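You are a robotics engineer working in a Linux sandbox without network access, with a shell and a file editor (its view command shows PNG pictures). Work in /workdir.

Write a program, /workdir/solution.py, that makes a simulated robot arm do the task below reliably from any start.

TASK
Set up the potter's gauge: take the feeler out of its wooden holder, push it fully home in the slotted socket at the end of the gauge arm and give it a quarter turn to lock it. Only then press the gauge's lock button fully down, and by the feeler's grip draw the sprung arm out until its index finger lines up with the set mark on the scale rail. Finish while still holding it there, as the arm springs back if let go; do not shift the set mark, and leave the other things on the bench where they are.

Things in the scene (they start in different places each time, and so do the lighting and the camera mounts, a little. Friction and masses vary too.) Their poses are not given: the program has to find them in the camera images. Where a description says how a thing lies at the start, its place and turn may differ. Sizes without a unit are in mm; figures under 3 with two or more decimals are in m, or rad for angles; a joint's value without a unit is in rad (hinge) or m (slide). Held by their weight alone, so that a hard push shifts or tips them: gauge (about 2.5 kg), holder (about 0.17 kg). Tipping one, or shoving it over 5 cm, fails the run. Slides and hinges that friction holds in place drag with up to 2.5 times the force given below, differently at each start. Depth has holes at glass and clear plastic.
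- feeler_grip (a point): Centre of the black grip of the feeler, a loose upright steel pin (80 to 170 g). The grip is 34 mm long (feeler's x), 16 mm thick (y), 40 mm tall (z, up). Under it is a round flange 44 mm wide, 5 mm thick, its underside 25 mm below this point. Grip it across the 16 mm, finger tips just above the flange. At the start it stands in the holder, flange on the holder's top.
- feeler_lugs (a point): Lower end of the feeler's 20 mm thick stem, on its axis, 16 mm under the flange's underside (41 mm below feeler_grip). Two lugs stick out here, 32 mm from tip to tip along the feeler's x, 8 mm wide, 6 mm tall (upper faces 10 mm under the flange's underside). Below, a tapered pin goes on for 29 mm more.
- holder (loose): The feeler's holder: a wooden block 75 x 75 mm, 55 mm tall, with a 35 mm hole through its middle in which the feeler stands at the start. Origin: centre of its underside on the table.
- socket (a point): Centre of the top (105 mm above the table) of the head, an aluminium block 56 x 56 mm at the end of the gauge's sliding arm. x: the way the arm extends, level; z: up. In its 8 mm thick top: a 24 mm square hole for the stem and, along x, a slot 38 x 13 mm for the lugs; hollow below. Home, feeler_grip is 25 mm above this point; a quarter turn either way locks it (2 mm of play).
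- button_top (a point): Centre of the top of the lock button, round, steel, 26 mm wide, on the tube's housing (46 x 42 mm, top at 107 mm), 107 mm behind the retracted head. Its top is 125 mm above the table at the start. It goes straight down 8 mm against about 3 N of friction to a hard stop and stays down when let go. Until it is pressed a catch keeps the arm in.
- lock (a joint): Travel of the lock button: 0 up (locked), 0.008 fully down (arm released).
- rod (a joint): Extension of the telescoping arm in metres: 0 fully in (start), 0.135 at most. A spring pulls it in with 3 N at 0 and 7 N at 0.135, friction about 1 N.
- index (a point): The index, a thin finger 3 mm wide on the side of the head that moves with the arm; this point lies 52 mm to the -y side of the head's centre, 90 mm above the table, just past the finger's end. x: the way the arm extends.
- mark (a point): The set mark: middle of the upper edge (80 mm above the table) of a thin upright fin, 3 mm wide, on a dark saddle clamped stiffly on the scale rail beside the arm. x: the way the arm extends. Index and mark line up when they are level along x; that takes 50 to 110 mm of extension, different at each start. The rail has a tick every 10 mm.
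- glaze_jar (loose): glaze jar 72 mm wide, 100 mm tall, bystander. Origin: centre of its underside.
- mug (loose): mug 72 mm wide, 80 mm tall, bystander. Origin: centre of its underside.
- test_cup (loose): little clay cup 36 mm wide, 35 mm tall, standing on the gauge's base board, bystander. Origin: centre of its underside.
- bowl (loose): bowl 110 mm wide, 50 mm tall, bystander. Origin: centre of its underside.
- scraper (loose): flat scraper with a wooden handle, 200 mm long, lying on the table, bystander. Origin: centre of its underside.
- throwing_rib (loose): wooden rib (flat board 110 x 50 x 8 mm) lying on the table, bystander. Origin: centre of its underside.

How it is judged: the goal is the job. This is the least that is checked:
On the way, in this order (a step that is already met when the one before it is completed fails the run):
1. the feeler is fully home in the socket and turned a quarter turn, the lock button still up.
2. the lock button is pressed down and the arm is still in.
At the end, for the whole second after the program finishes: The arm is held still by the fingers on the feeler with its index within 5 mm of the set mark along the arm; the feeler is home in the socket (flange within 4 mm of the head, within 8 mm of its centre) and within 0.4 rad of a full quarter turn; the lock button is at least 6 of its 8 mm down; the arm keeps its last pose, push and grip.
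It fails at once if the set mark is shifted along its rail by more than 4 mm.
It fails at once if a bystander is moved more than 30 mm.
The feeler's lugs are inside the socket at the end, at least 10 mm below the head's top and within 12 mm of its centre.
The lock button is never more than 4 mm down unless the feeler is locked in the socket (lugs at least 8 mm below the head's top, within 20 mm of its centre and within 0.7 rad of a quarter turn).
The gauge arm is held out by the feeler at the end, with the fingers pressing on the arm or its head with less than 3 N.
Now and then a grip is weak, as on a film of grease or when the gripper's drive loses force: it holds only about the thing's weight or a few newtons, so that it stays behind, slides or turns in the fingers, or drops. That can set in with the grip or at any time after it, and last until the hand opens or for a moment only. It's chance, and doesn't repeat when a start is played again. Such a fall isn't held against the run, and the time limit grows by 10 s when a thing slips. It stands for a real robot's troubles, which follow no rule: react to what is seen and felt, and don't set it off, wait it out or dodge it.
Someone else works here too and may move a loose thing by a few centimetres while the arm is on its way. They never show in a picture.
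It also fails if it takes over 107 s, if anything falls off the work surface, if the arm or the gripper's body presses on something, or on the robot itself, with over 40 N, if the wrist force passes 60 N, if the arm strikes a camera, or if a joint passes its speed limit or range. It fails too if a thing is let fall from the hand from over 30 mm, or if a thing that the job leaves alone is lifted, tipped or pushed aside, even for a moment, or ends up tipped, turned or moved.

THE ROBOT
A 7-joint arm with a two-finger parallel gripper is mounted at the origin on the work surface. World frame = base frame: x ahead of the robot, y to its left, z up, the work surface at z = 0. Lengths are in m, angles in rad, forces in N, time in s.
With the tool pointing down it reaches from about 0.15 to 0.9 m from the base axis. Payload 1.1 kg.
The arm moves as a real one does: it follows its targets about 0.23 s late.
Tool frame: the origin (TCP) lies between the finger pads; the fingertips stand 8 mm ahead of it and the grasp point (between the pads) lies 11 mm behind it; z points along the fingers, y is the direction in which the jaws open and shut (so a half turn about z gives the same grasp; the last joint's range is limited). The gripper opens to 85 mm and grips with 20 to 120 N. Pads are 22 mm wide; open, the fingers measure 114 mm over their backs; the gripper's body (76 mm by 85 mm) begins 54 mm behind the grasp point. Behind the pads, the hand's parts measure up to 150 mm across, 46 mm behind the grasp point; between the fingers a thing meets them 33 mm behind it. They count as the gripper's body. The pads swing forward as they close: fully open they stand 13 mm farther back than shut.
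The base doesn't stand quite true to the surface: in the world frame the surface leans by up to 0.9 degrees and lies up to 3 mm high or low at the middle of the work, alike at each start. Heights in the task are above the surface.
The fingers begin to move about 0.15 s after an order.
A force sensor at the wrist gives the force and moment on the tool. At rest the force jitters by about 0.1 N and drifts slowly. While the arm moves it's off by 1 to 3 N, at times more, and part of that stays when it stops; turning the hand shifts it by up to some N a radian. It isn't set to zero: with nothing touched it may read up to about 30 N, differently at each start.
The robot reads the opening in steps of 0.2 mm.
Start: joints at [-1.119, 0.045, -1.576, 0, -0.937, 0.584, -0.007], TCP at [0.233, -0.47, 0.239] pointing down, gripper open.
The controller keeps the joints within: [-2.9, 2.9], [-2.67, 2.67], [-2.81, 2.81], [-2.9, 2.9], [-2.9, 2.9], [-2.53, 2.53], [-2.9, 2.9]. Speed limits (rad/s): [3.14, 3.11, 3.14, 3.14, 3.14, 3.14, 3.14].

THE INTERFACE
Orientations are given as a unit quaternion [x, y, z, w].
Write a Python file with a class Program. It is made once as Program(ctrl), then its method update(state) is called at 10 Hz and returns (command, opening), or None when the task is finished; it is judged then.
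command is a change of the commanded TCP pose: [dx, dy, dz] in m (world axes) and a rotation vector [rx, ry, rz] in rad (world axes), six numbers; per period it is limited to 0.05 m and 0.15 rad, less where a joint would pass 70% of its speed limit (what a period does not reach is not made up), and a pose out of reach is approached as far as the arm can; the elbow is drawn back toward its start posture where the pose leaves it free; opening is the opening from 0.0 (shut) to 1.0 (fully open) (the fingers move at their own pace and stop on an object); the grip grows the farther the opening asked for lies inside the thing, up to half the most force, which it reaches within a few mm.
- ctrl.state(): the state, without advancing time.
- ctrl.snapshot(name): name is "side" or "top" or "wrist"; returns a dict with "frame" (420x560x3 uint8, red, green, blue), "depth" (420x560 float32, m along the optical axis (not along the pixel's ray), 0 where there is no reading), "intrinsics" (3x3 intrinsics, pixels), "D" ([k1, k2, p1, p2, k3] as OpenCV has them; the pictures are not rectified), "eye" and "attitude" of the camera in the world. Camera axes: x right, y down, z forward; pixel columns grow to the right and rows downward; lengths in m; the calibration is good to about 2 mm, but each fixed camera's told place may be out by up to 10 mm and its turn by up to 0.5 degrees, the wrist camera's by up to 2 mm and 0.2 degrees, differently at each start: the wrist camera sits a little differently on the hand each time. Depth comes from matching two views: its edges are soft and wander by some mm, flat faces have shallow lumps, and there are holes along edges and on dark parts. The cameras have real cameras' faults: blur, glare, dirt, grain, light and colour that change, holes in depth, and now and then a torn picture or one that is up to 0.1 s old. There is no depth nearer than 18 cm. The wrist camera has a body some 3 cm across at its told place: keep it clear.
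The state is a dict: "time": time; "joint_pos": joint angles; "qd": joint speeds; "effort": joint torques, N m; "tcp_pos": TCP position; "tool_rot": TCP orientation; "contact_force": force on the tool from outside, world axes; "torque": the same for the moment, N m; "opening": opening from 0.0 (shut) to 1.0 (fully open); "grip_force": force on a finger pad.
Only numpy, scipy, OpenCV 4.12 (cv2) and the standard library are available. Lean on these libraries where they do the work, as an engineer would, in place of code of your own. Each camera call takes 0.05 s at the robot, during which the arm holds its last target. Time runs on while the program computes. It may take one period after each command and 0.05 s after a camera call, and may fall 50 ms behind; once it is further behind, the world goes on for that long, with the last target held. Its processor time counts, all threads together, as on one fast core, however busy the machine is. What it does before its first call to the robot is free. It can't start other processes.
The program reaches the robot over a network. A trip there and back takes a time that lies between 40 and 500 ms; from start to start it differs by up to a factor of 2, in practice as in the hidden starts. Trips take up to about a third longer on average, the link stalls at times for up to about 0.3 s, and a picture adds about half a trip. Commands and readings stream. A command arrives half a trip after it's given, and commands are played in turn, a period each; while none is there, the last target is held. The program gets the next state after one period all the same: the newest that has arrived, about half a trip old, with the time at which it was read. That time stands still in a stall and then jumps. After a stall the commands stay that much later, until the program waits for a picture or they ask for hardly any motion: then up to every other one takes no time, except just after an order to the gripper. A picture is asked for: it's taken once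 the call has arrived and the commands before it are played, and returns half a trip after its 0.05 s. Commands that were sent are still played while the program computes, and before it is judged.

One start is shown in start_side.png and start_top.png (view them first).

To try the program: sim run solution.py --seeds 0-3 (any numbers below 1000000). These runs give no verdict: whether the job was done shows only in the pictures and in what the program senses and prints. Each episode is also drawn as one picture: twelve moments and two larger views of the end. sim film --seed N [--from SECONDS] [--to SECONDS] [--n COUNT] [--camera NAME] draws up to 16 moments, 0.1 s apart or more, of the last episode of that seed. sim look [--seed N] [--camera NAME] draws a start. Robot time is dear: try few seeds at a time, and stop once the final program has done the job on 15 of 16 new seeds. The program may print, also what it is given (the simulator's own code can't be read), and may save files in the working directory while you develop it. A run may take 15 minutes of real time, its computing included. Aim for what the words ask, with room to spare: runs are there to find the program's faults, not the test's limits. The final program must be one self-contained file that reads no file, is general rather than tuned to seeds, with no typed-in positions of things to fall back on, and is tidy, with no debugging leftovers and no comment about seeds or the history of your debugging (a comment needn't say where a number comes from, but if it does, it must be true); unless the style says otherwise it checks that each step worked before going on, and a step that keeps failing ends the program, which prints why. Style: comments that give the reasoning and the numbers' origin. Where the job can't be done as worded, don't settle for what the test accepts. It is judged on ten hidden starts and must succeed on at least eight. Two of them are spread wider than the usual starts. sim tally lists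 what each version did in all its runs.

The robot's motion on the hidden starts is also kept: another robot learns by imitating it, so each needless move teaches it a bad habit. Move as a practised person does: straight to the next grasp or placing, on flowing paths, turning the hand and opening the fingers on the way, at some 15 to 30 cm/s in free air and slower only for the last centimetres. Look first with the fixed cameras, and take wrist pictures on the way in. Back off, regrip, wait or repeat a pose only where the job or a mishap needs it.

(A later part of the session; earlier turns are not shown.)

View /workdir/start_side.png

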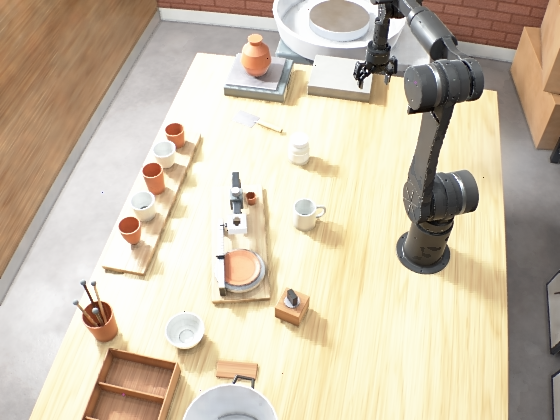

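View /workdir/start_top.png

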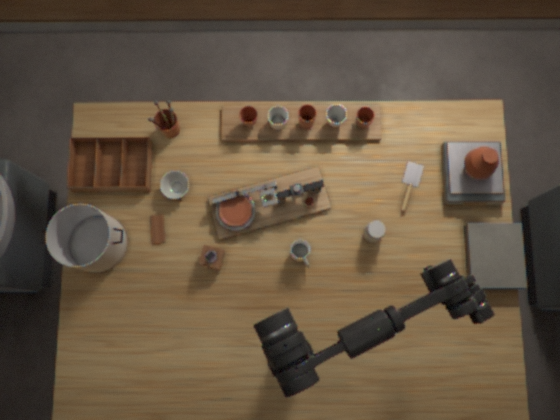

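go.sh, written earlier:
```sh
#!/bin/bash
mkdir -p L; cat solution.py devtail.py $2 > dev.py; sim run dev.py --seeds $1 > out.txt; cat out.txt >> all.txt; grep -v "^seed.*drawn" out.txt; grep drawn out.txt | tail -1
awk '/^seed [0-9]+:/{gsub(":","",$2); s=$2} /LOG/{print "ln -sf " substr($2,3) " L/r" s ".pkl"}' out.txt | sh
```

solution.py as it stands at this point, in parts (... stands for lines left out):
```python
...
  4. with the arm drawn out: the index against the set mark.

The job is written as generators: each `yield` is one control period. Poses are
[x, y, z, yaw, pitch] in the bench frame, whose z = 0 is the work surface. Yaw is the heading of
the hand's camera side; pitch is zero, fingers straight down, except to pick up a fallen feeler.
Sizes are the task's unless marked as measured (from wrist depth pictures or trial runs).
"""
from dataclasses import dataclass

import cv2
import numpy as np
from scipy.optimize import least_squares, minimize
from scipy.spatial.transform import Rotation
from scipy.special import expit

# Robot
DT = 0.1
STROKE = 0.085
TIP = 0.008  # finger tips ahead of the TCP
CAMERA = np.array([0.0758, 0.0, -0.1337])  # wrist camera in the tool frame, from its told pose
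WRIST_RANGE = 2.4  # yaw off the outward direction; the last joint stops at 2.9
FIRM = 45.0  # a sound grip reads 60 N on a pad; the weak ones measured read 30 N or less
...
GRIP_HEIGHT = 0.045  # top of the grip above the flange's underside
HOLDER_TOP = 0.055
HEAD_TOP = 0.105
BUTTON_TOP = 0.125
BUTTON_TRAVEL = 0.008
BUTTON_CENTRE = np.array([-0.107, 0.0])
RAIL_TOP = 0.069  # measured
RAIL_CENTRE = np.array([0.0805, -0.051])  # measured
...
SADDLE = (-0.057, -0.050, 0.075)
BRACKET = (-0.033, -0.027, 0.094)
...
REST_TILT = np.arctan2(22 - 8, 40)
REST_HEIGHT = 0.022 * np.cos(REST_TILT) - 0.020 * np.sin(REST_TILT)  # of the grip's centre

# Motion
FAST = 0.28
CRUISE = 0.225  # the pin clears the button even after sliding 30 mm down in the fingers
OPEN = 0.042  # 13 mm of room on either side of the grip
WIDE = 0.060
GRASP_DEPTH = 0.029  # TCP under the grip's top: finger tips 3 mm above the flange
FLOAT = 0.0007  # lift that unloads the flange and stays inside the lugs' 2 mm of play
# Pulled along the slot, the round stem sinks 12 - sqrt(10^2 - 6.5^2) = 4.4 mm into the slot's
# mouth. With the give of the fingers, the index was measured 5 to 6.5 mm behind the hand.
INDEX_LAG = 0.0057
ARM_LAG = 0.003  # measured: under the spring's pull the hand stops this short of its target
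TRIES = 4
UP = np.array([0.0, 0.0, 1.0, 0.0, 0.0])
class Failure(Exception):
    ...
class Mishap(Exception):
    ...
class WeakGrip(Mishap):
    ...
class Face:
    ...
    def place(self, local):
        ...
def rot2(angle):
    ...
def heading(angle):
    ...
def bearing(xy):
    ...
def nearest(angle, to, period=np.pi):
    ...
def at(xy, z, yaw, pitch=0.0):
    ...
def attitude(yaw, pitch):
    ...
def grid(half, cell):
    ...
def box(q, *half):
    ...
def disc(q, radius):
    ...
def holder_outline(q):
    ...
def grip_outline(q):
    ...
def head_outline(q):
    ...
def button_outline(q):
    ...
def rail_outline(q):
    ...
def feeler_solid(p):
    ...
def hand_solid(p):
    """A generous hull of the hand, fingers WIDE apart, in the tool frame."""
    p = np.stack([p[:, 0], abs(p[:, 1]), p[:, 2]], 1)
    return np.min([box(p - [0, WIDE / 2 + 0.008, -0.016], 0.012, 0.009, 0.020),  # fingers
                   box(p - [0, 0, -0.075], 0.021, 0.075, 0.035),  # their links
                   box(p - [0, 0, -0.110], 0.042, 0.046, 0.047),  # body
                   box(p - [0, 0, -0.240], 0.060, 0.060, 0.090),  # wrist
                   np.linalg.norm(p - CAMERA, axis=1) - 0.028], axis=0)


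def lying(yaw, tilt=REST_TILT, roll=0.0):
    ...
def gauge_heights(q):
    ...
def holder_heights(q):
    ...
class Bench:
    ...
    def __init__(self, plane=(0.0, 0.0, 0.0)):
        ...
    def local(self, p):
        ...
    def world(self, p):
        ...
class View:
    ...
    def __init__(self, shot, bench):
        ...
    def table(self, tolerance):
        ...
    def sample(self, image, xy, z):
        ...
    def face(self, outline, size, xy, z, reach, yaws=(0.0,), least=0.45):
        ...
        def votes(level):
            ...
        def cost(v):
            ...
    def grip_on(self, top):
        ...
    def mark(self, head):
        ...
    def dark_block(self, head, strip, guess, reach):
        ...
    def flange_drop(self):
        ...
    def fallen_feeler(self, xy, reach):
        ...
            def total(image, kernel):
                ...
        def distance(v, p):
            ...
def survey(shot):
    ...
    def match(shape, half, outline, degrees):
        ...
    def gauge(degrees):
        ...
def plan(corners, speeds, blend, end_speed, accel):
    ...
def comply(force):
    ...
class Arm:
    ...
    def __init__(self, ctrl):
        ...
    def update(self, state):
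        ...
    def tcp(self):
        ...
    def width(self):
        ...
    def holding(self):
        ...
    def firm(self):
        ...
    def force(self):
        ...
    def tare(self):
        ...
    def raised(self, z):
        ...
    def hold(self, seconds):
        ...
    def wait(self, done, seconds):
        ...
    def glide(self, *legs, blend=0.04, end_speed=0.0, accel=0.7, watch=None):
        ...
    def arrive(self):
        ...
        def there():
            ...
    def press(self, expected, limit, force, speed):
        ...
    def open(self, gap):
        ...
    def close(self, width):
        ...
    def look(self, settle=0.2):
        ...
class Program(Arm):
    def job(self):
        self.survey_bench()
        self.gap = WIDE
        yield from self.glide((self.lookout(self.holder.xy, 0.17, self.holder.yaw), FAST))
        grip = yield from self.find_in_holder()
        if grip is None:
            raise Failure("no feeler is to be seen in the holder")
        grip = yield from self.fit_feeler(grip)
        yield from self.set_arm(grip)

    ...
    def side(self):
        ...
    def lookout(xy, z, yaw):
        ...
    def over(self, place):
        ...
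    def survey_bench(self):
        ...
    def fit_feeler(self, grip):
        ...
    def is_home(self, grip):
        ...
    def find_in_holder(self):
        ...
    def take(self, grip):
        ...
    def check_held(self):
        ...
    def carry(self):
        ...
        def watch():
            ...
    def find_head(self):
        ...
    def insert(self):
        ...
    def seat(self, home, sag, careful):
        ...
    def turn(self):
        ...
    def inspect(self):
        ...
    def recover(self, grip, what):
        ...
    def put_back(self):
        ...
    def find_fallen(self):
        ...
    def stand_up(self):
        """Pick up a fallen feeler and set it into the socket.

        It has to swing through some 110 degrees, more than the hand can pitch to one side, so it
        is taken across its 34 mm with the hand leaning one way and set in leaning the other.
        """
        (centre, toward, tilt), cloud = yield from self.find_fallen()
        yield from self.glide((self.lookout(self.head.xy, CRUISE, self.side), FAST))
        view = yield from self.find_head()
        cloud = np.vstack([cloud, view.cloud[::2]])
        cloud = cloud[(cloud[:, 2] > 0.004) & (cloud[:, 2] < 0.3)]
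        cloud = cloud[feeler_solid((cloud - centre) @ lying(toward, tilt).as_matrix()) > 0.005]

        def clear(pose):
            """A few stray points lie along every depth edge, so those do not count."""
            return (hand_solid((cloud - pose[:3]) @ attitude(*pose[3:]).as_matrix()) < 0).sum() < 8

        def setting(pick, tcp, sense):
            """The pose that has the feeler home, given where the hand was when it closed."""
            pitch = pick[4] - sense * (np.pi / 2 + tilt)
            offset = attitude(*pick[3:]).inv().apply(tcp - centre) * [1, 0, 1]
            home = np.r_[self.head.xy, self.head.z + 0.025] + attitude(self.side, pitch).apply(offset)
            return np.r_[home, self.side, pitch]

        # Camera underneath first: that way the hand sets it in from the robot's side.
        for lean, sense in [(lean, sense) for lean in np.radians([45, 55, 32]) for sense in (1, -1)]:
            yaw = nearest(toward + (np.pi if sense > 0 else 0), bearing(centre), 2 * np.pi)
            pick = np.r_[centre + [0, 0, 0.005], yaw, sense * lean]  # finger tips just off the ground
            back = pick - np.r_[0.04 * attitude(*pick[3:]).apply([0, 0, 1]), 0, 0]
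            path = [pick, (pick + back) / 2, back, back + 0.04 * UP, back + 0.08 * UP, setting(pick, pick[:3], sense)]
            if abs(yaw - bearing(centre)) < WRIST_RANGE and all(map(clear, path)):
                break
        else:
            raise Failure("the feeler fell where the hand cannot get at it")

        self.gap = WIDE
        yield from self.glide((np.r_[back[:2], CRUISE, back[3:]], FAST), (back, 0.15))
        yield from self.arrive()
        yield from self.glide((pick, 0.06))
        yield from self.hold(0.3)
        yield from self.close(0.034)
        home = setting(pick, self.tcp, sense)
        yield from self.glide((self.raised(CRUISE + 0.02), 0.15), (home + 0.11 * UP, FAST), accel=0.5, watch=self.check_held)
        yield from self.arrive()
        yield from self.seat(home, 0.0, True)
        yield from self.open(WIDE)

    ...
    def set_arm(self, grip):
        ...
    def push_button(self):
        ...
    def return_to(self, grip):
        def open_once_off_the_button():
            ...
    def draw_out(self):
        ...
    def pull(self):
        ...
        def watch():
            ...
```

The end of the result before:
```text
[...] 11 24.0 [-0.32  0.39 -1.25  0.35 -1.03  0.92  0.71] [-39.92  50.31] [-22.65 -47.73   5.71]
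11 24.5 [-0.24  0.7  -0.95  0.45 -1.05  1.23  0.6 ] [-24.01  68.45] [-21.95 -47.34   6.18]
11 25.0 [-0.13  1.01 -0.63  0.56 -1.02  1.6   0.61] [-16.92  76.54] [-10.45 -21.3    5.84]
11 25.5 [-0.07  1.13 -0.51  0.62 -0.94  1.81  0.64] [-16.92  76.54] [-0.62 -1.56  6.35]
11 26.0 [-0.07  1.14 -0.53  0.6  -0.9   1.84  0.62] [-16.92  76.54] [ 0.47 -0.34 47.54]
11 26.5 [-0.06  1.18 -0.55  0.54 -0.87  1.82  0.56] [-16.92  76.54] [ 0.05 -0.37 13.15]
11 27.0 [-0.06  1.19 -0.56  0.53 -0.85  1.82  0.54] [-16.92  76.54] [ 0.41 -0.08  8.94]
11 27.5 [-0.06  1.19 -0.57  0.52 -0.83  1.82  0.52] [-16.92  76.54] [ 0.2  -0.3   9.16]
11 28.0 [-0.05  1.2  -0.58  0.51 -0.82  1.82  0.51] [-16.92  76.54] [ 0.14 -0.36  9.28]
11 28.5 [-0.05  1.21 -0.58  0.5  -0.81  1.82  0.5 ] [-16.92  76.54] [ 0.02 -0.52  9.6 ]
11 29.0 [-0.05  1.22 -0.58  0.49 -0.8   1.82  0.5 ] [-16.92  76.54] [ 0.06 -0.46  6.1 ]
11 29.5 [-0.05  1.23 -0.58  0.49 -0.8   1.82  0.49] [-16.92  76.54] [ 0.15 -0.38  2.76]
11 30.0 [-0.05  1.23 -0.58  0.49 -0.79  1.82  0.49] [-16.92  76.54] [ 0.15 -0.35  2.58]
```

```bash
cd /workdir; python3 - <<'E'
s=open('solution.py').read()
def rep(a,b):
    global s
    assert a in s,a
    s=s.replace(a,b)
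rep("WIDE = 0.060\n","ACROSS = 0.046  # 6 mm on either side of its length, little enough to fit beside the gauge's board\nWIDE = 0.060\n")
rep("fingers WIDE apart","fingers ACROSS apart")
rep("box(p - [0, WIDE / 2 + 0.008, -0.016], 0.012, 0.009, 0.020)","box(p - [0, ACROSS / 2 + 0.007, -0.016], 0.012, 0.007, 0.020)")
rep('''        # Camera underneath first: that way the hand sets it in from the robot's side.
        for lean, sense in [(lean, sense) for lean in np.radians([45, 55, 32]) for sense in (1, -1)]:
''','''        # Picked with the camera on top (-1), it is set in from beyond the gauge, which keeps the
        # wrist away from its singularity but needs the reach; else (+1) from the robot's side.
        senses = (-1, 1) if np.linalg.norm(self.head.xy) < 0.62 else (1, -1)
        for aside, lean, sense in product((0.0, 0.003, -0.003), np.radians([45, 55, 32]), senses):
''')
rep('''            pick = np.r_[centre + [0, 0, 0.005], yaw, sense * lean]  # finger tips just off the ground
''','''            # 5 mm above the grip's centre, the finger tips are just off the ground.
            pick = at(centre[:2] + aside * heading(yaw + np.pi / 2), centre[2] + 0.005, yaw, sense * lean)
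''')
rep('''        self.gap = WIDE
        yield from self.glide((np.r_[back''','''        self.gap = ACROSS
        yield from self.glide((np.r_[back''')
rep("from dataclasses import dataclass\n","from dataclasses import dataclass\nfrom itertools import product\n")
open('solution.py','w').write(s)
E
cat > inj_back.py <<'E'

_P2 = Program
class Program(_P2):
    "dev only: the feeler falls back while being lifted out of the holder"
    def carry(s):
        rng=np.random.default_rng(); first=not hasattr(s,'dropped'); s.dropped=True
        z0=s.pose[2]; h=rng.uniform(.03,.085); s.loose=0
        for _ in super().carry():
            if first and s.pose[2]>z0+h: first=False; s.loose=3; s.note('INJECT',h)
            yield
    def update(s,st):
        r=super().update(st)
        if r is not None and getattr(s,'loose',0)>0:
            s.loose-=1; return r[0],0.019/STROKE
        return r
E
cat > inj_off.py <<'E'

_P2 = Program
class Program(_P2):
    "dev only: a high grasp that the program takes for a normal one (= slid feeler), and a misjudged socket"
    def take(s,grip):
        first=not hasattr(s,'done1'); s.done1=True; h=np.random.default_rng().choice([0,.012,.018]) if first else 0
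        yield from super().take(Face(grip.xy,grip.z+h,grip.yaw,1)); s.shaky=False
        s.note('INJECT sag',h); s.h=h
    def find_head(s):
        v=yield from super().find_head()
        if not s.h:
            a=np.random.default_rng().uniform(0,6.3); s.head.xy=s.head.xy+.005*heading(a); s.note('INJECT off',a)
        return v
    def survey_bench(s):
        super().survey_bench(); a=np.random.default_rng().uniform(0,6.3); s.holder.xy=s.holder.xy+.05*heading(a); s.note('INJECT holder',a)
E
./go.sh 20-23 inj_back.py | grep -v -E "survey|button|rail|dark_b"; ./go.sh 24-27 inj_off.py | grep -v -E "survey|button|rail|dark_b"
```

```text
seed 20: ran (30.41 s, 0.44 s of it while the program computed)
  peaks (forces smoothed over 0.04 s; joint_speed as a share of its limit): {'wrist_N': 47.92, 'joint_speed': 0.37}
  printed:
    4.4    holder [475.5 271.8 z55.0 yaw84.1 s0.625]
    4.4    grip [475.8 271.4 z99.9 yaw-34.2 s0.789]
    6.2 closed 0.0151 60.7887
    6.8 INJECT 0.0629
    Recovering: the grip on the feeler is weak
    9.2 press True vs expected 0.0345 travel 0.0005 [-3.4 -2.6 16. ]
    11.3    holder [461.9 252.9 z54.9 yaw81.2 s0.669]
    11.3    grip [460.8 249.3 z99.8 yaw-31.4 s0.743]
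    13.0 closed 0.0151 60.6683
    16.2    head [503.7 -26.0 z106.4 yaw89.7 s0.847]
    16.2    flange_drop 0.0185
    19.1 press True vs expected -0.0001 travel 0.0003 [-1.3  0.   5.6]
    22.6    mark 0.0743
    22.6    grip [505.8 -28.4 z151.6 yaw-2.2 s0.700]
    25.0 press True vs expected 0.0010 travel 0.0095 [-3.5  1.4 14.1]
    27.0 closed 0.0151 59.6657
    Done: the index is 1.1 mm from the set mark
    LOG L/14144790_4376.pkl
seed 21: ran (35.81 s, 0.67 s of it while the program computed)
  peaks (forces smoothed over 0.04 s; joint_speed as a share of its limit): {'wrist_N': 52.63, 'joint_speed': 0.37}
  printed:
    4.7    holder [372.3 274.6 z55.1 yaw29.2 s0.667]
    4.7    grip [373.0 274.4 z100.1 yaw17.2 s0.692]
    6.3 closed 0.0153 60.5298
    6.8 INJECT 0.0333
    Recovering: the grip on the feeler is weak
    9.1 press True vs expected 0.0353 travel 0.0019 [-0.8 -0.7 14.9]
    11.1    holder [379.4 252.3 z55.1 yaw29.3 s0.681]
    11.1    grip [380.0 250.5 z100.0 yaw16.5 s0.760]
    12.8 closed 0.0153 60.1598
    Recovering: the grip on the feeler is weak
    14.2 press False vs expected 0.0027 travel 0.0021 [ 0.6  0.8 -3.5]
    16.3    holder [381.4 252.1 z55.1 yaw29.1 s0.668]
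    16.3    grip [380.9 252.1 z100.0 yaw15.5 s0.730]
    17.9 closed 0.0153 60.3281
    21.7    head [510.1 41.4 z105.0 yaw75.1 s0.805]
    21.7    flange_drop 0.0185
    24.8 press True vs expected 0.0001 travel 0.0005 [-1.6 -0.5  8.3]
    28.2    mark 0.0879
    28.2    grip [512.1 39.0 z150.2 yaw-16.9 s0.661]
    30.2 press True vs expected 0.0013 travel 0.0089 [-2.   2.3 11.5]
    32.2 closed 0.0153 59.3222
    Done: the index is 0.0 mm from the set mark
    LOG L/16833193_4375.pkl
seed 22: ran (29.35 s, 0.64 s of it while the program computed)
  peaks (forces smoothed over 0.04 s; joint_speed as a share of its limit): {'wrist_N': 31.82, 'joint_speed': 0.37}
  printed:
    2.9    holder [486.8 -461.6 z54.9 yaw78.2 s0.665]
    2.9    grip [487.8 -461.7 z99.7 yaw18.0 s0.706]
    4.5 closed 0.0151 60.6509
    5.0 INJECT 0.0313
    Recovering: the grip on the feeler is weak
    7.2 press True vs expected 0.0349 travel 0.0013 [-2.6  2.5 13.8]
    9.2    holder [481.9 -442.8 z54.8 yaw79.0 s0.656]
    9.2    grip [481.9 -440.1 z99.6 yaw19.7 s0.755]
    11.0 closed 0.0151 60.5449
    14.9    head [655.6 15.3 z104.1 yaw94.6 s0.803]
    14.9    flange_drop 0.0190
    18.0 press True vs expected -0.0001 travel 0.0000 [-1.1  0.1  6.9]
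    21.4    mark 0.0766
    21.4    grip [657.5 13.8 z148.9 yaw5.0 s0.730]
    24.0 press True vs expected 0.0009 travel 0.0105 [-4.1  1.5 13. ]
    26.0 closed 0.0151 59.6858
    Done: the index is 1.2 mm from the set mark
    LOG L/13430372_4377.pkl
seed 23: ran (19.67 s, 3.99 s of it while the program computed)
  peaks (forces smoothed over 0.04 s; joint_speed as a share of its limit): {'wrist_N': 9.22, 'joint_speed': 0.28}
  printed:
    3.1    holder [459.0 -433.5 z55.1 yaw8.6 s0.672]
    3.1    grip [460.0 -433.2 z100.0 yaw24.9 s0.778]
    4.9 closed 0.0151 61.0322
    5.7 INJECT 0.0821
    Recovering: the feeler slipped out of the fingers
    9.6    fallen_feeler None
    13.1    fallen_feeler None
    17.0    fallen_feeler None
    Gave up: the feeler fell, and is not to be seen lying in the open
    LOG L/14816558_4379.pkl
4 run
seed 23 drawn, picture: /workdir/pics/film_56_23.png
seed 24: ran (24.85 s, 0.43 s of it while the program computed)
  peaks (forces smoothed over 0.04 s; joint_speed as a share of its limit): {'wrist_N': 19.27, 'joint_speed': 0.37}
  printed:
    0.0 INJECT holder 4.6077
    2.1    holder [415.1 -417.4 z55.0 yaw61.7 s0.623]
    2.1    grip [415.2 -418.0 z99.9 yaw-51.5 s0.826]
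    3.8 closed 0.0147 62.0786
    3.8 INJECT sag 0.0120
    8.0    head [559.9 -108.9 z103.8 yaw89.7 s0.814]
    8.0    flange_drop 0.0260
    12.0 press True vs expected 0.0005 travel 0.0005 [-1.4  0.3  7.3]
    15.3    mark 0.0833
    15.3    grip [563.6 -108.7 z149.0 yaw-0.5 s0.711]
    17.6 press True vs expected 0.0019 travel 0.0096 [-3.4  1.9 13.3]
    19.6 closed 0.0153 59.0980
    Recovering: the fingers give way
    21.4 closed 0.0153 59.7607
    Done: the index is 0.5 mm from the set mark
    LOG L/13503130_8300.pkl
seed 25: ran (33.8 s, 0.55 s of it while the program computed)
  peaks (forces smoothed over 0.04 s; joint_speed as a share of its limit): {'wrist_N': 30.21, 'joint_speed': 0.37}
  printed:
    0.0 INJECT holder 5.1545
    4.7    holder [307.4 362.8 z54.9 yaw46.5 s0.621]
    4.7    grip [307.9 362.0 z99.7 yaw40.7 s0.836]
    6.5 closed 0.0151 60.0053
    6.5 INJECT sag 0.0000
    11.1    head [612.1 -87.2 z107.1 yaw84.7 s0.826]
    11.1 INJECT off 4.5892
    11.1    flange_drop 0.0185
    12.9 press True vs expected 0.0160 travel 0.0010 [-2.1  2.2 10.8]
    14.4 press True vs expected 0.0185 travel 0.0022 [-2.3  4.7  4.7]
    16.1 press True vs expected 0.0161 travel 0.0020 [0.4 2.8 9.2]
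    17.7 press True vs expected 0.0173 travel 0.0029 [-3.   6.5  7.5]
    20.7 press True vs expected 0.0004 travel 0.0003 [-0.4  0.6  5. ]
    24.2    mark 0.0508
    24.2    grip [613.5 -90.5 z152.1 yaw-7.0 s0.746]
    26.8 press True vs expected 0.0006 travel 0.0092 [-3.2  1.3 12.1]
    28.8 closed 0.0151 59.4356
    Done: the index is 0.7 mm from the set mark
    LOG L/13649625_8304.pkl
seed 26: ran (25.58 s, 0.75 s of it while the program computed)
  peaks (forces smoothed over 0.04 s; joint_speed as a share of its limit): {'wrist_N': 16.21, 'joint_speed': 0.37}
  printed:
    0.0 INJECT holder 0.6378
    2.8    holder [434.2 -432.9 z55.2 yaw49.8 s0.656]
    2.8    grip [435.0 -433.2 z100.1 yaw-11.3 s0.827]
    4.5 closed 0.0147 62.3301
    4.5 INJECT sag 0.0120
    8.8    head [668.2 8.5 z104.0 yaw96.0 s0.780]
    8.8    flange_drop 0.0305
    14.1 press True vs expected -0.0040 travel 0.0004 [-1.   0.4  4.9]
    17.6    mark 0.0982
    17.6    grip [669.9 8.0 z149.3 yaw6.3 s0.774]
    19.9 press True vs expected 0.0015 travel 0.0092 [-2.3  2.  11.6]
    21.9 closed 0.0153 59.8127
    Done: the index is 0.7 mm from the set mark
    LOG L/16306783_8303.pkl
seed 27: ran (25.02 s, 0.47 s of it while the program computed)
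  peaks (forces smoothed over 0.04 s; joint_speed as a share of its limit): {'wrist_N': 18.79, 'joint_speed': 0.37}
  printed:
    0.0 INJECT holder 4.5178
    2.7    holder [516.1 -372.4 z54.9 yaw83.1 s0.605]
    2.7    grip [516.4 -373.1 z99.6 yaw-11.9 s0.835]
    4.3 closed 0.0145 61.9214
    4.3 INJECT sag 0.0180
    8.3    head [611.9 72.1 z105.2 yaw83.2 s0.791]
    8.3    flange_drop 0.0325
    12.6 press True vs expected -0.0005 travel 0.0001 [-2.9 -0.7  6.4]
    16.0    mark 0.1052
    16.0    grip [613.4 69.4 z149.9 yaw-6.9 s0.655]
    18.3 press True vs expected 0.0011 travel 0.0082 [-2.7  1.  11.8]
    20.3 closed 0.0153 59.6406
    Done: the index is 0.3 mm from the set mark
    LOG L/14269550_8307.pkl
4 run
seed 27 drawn, picture: /workdir/pics/film_60_27.png
```

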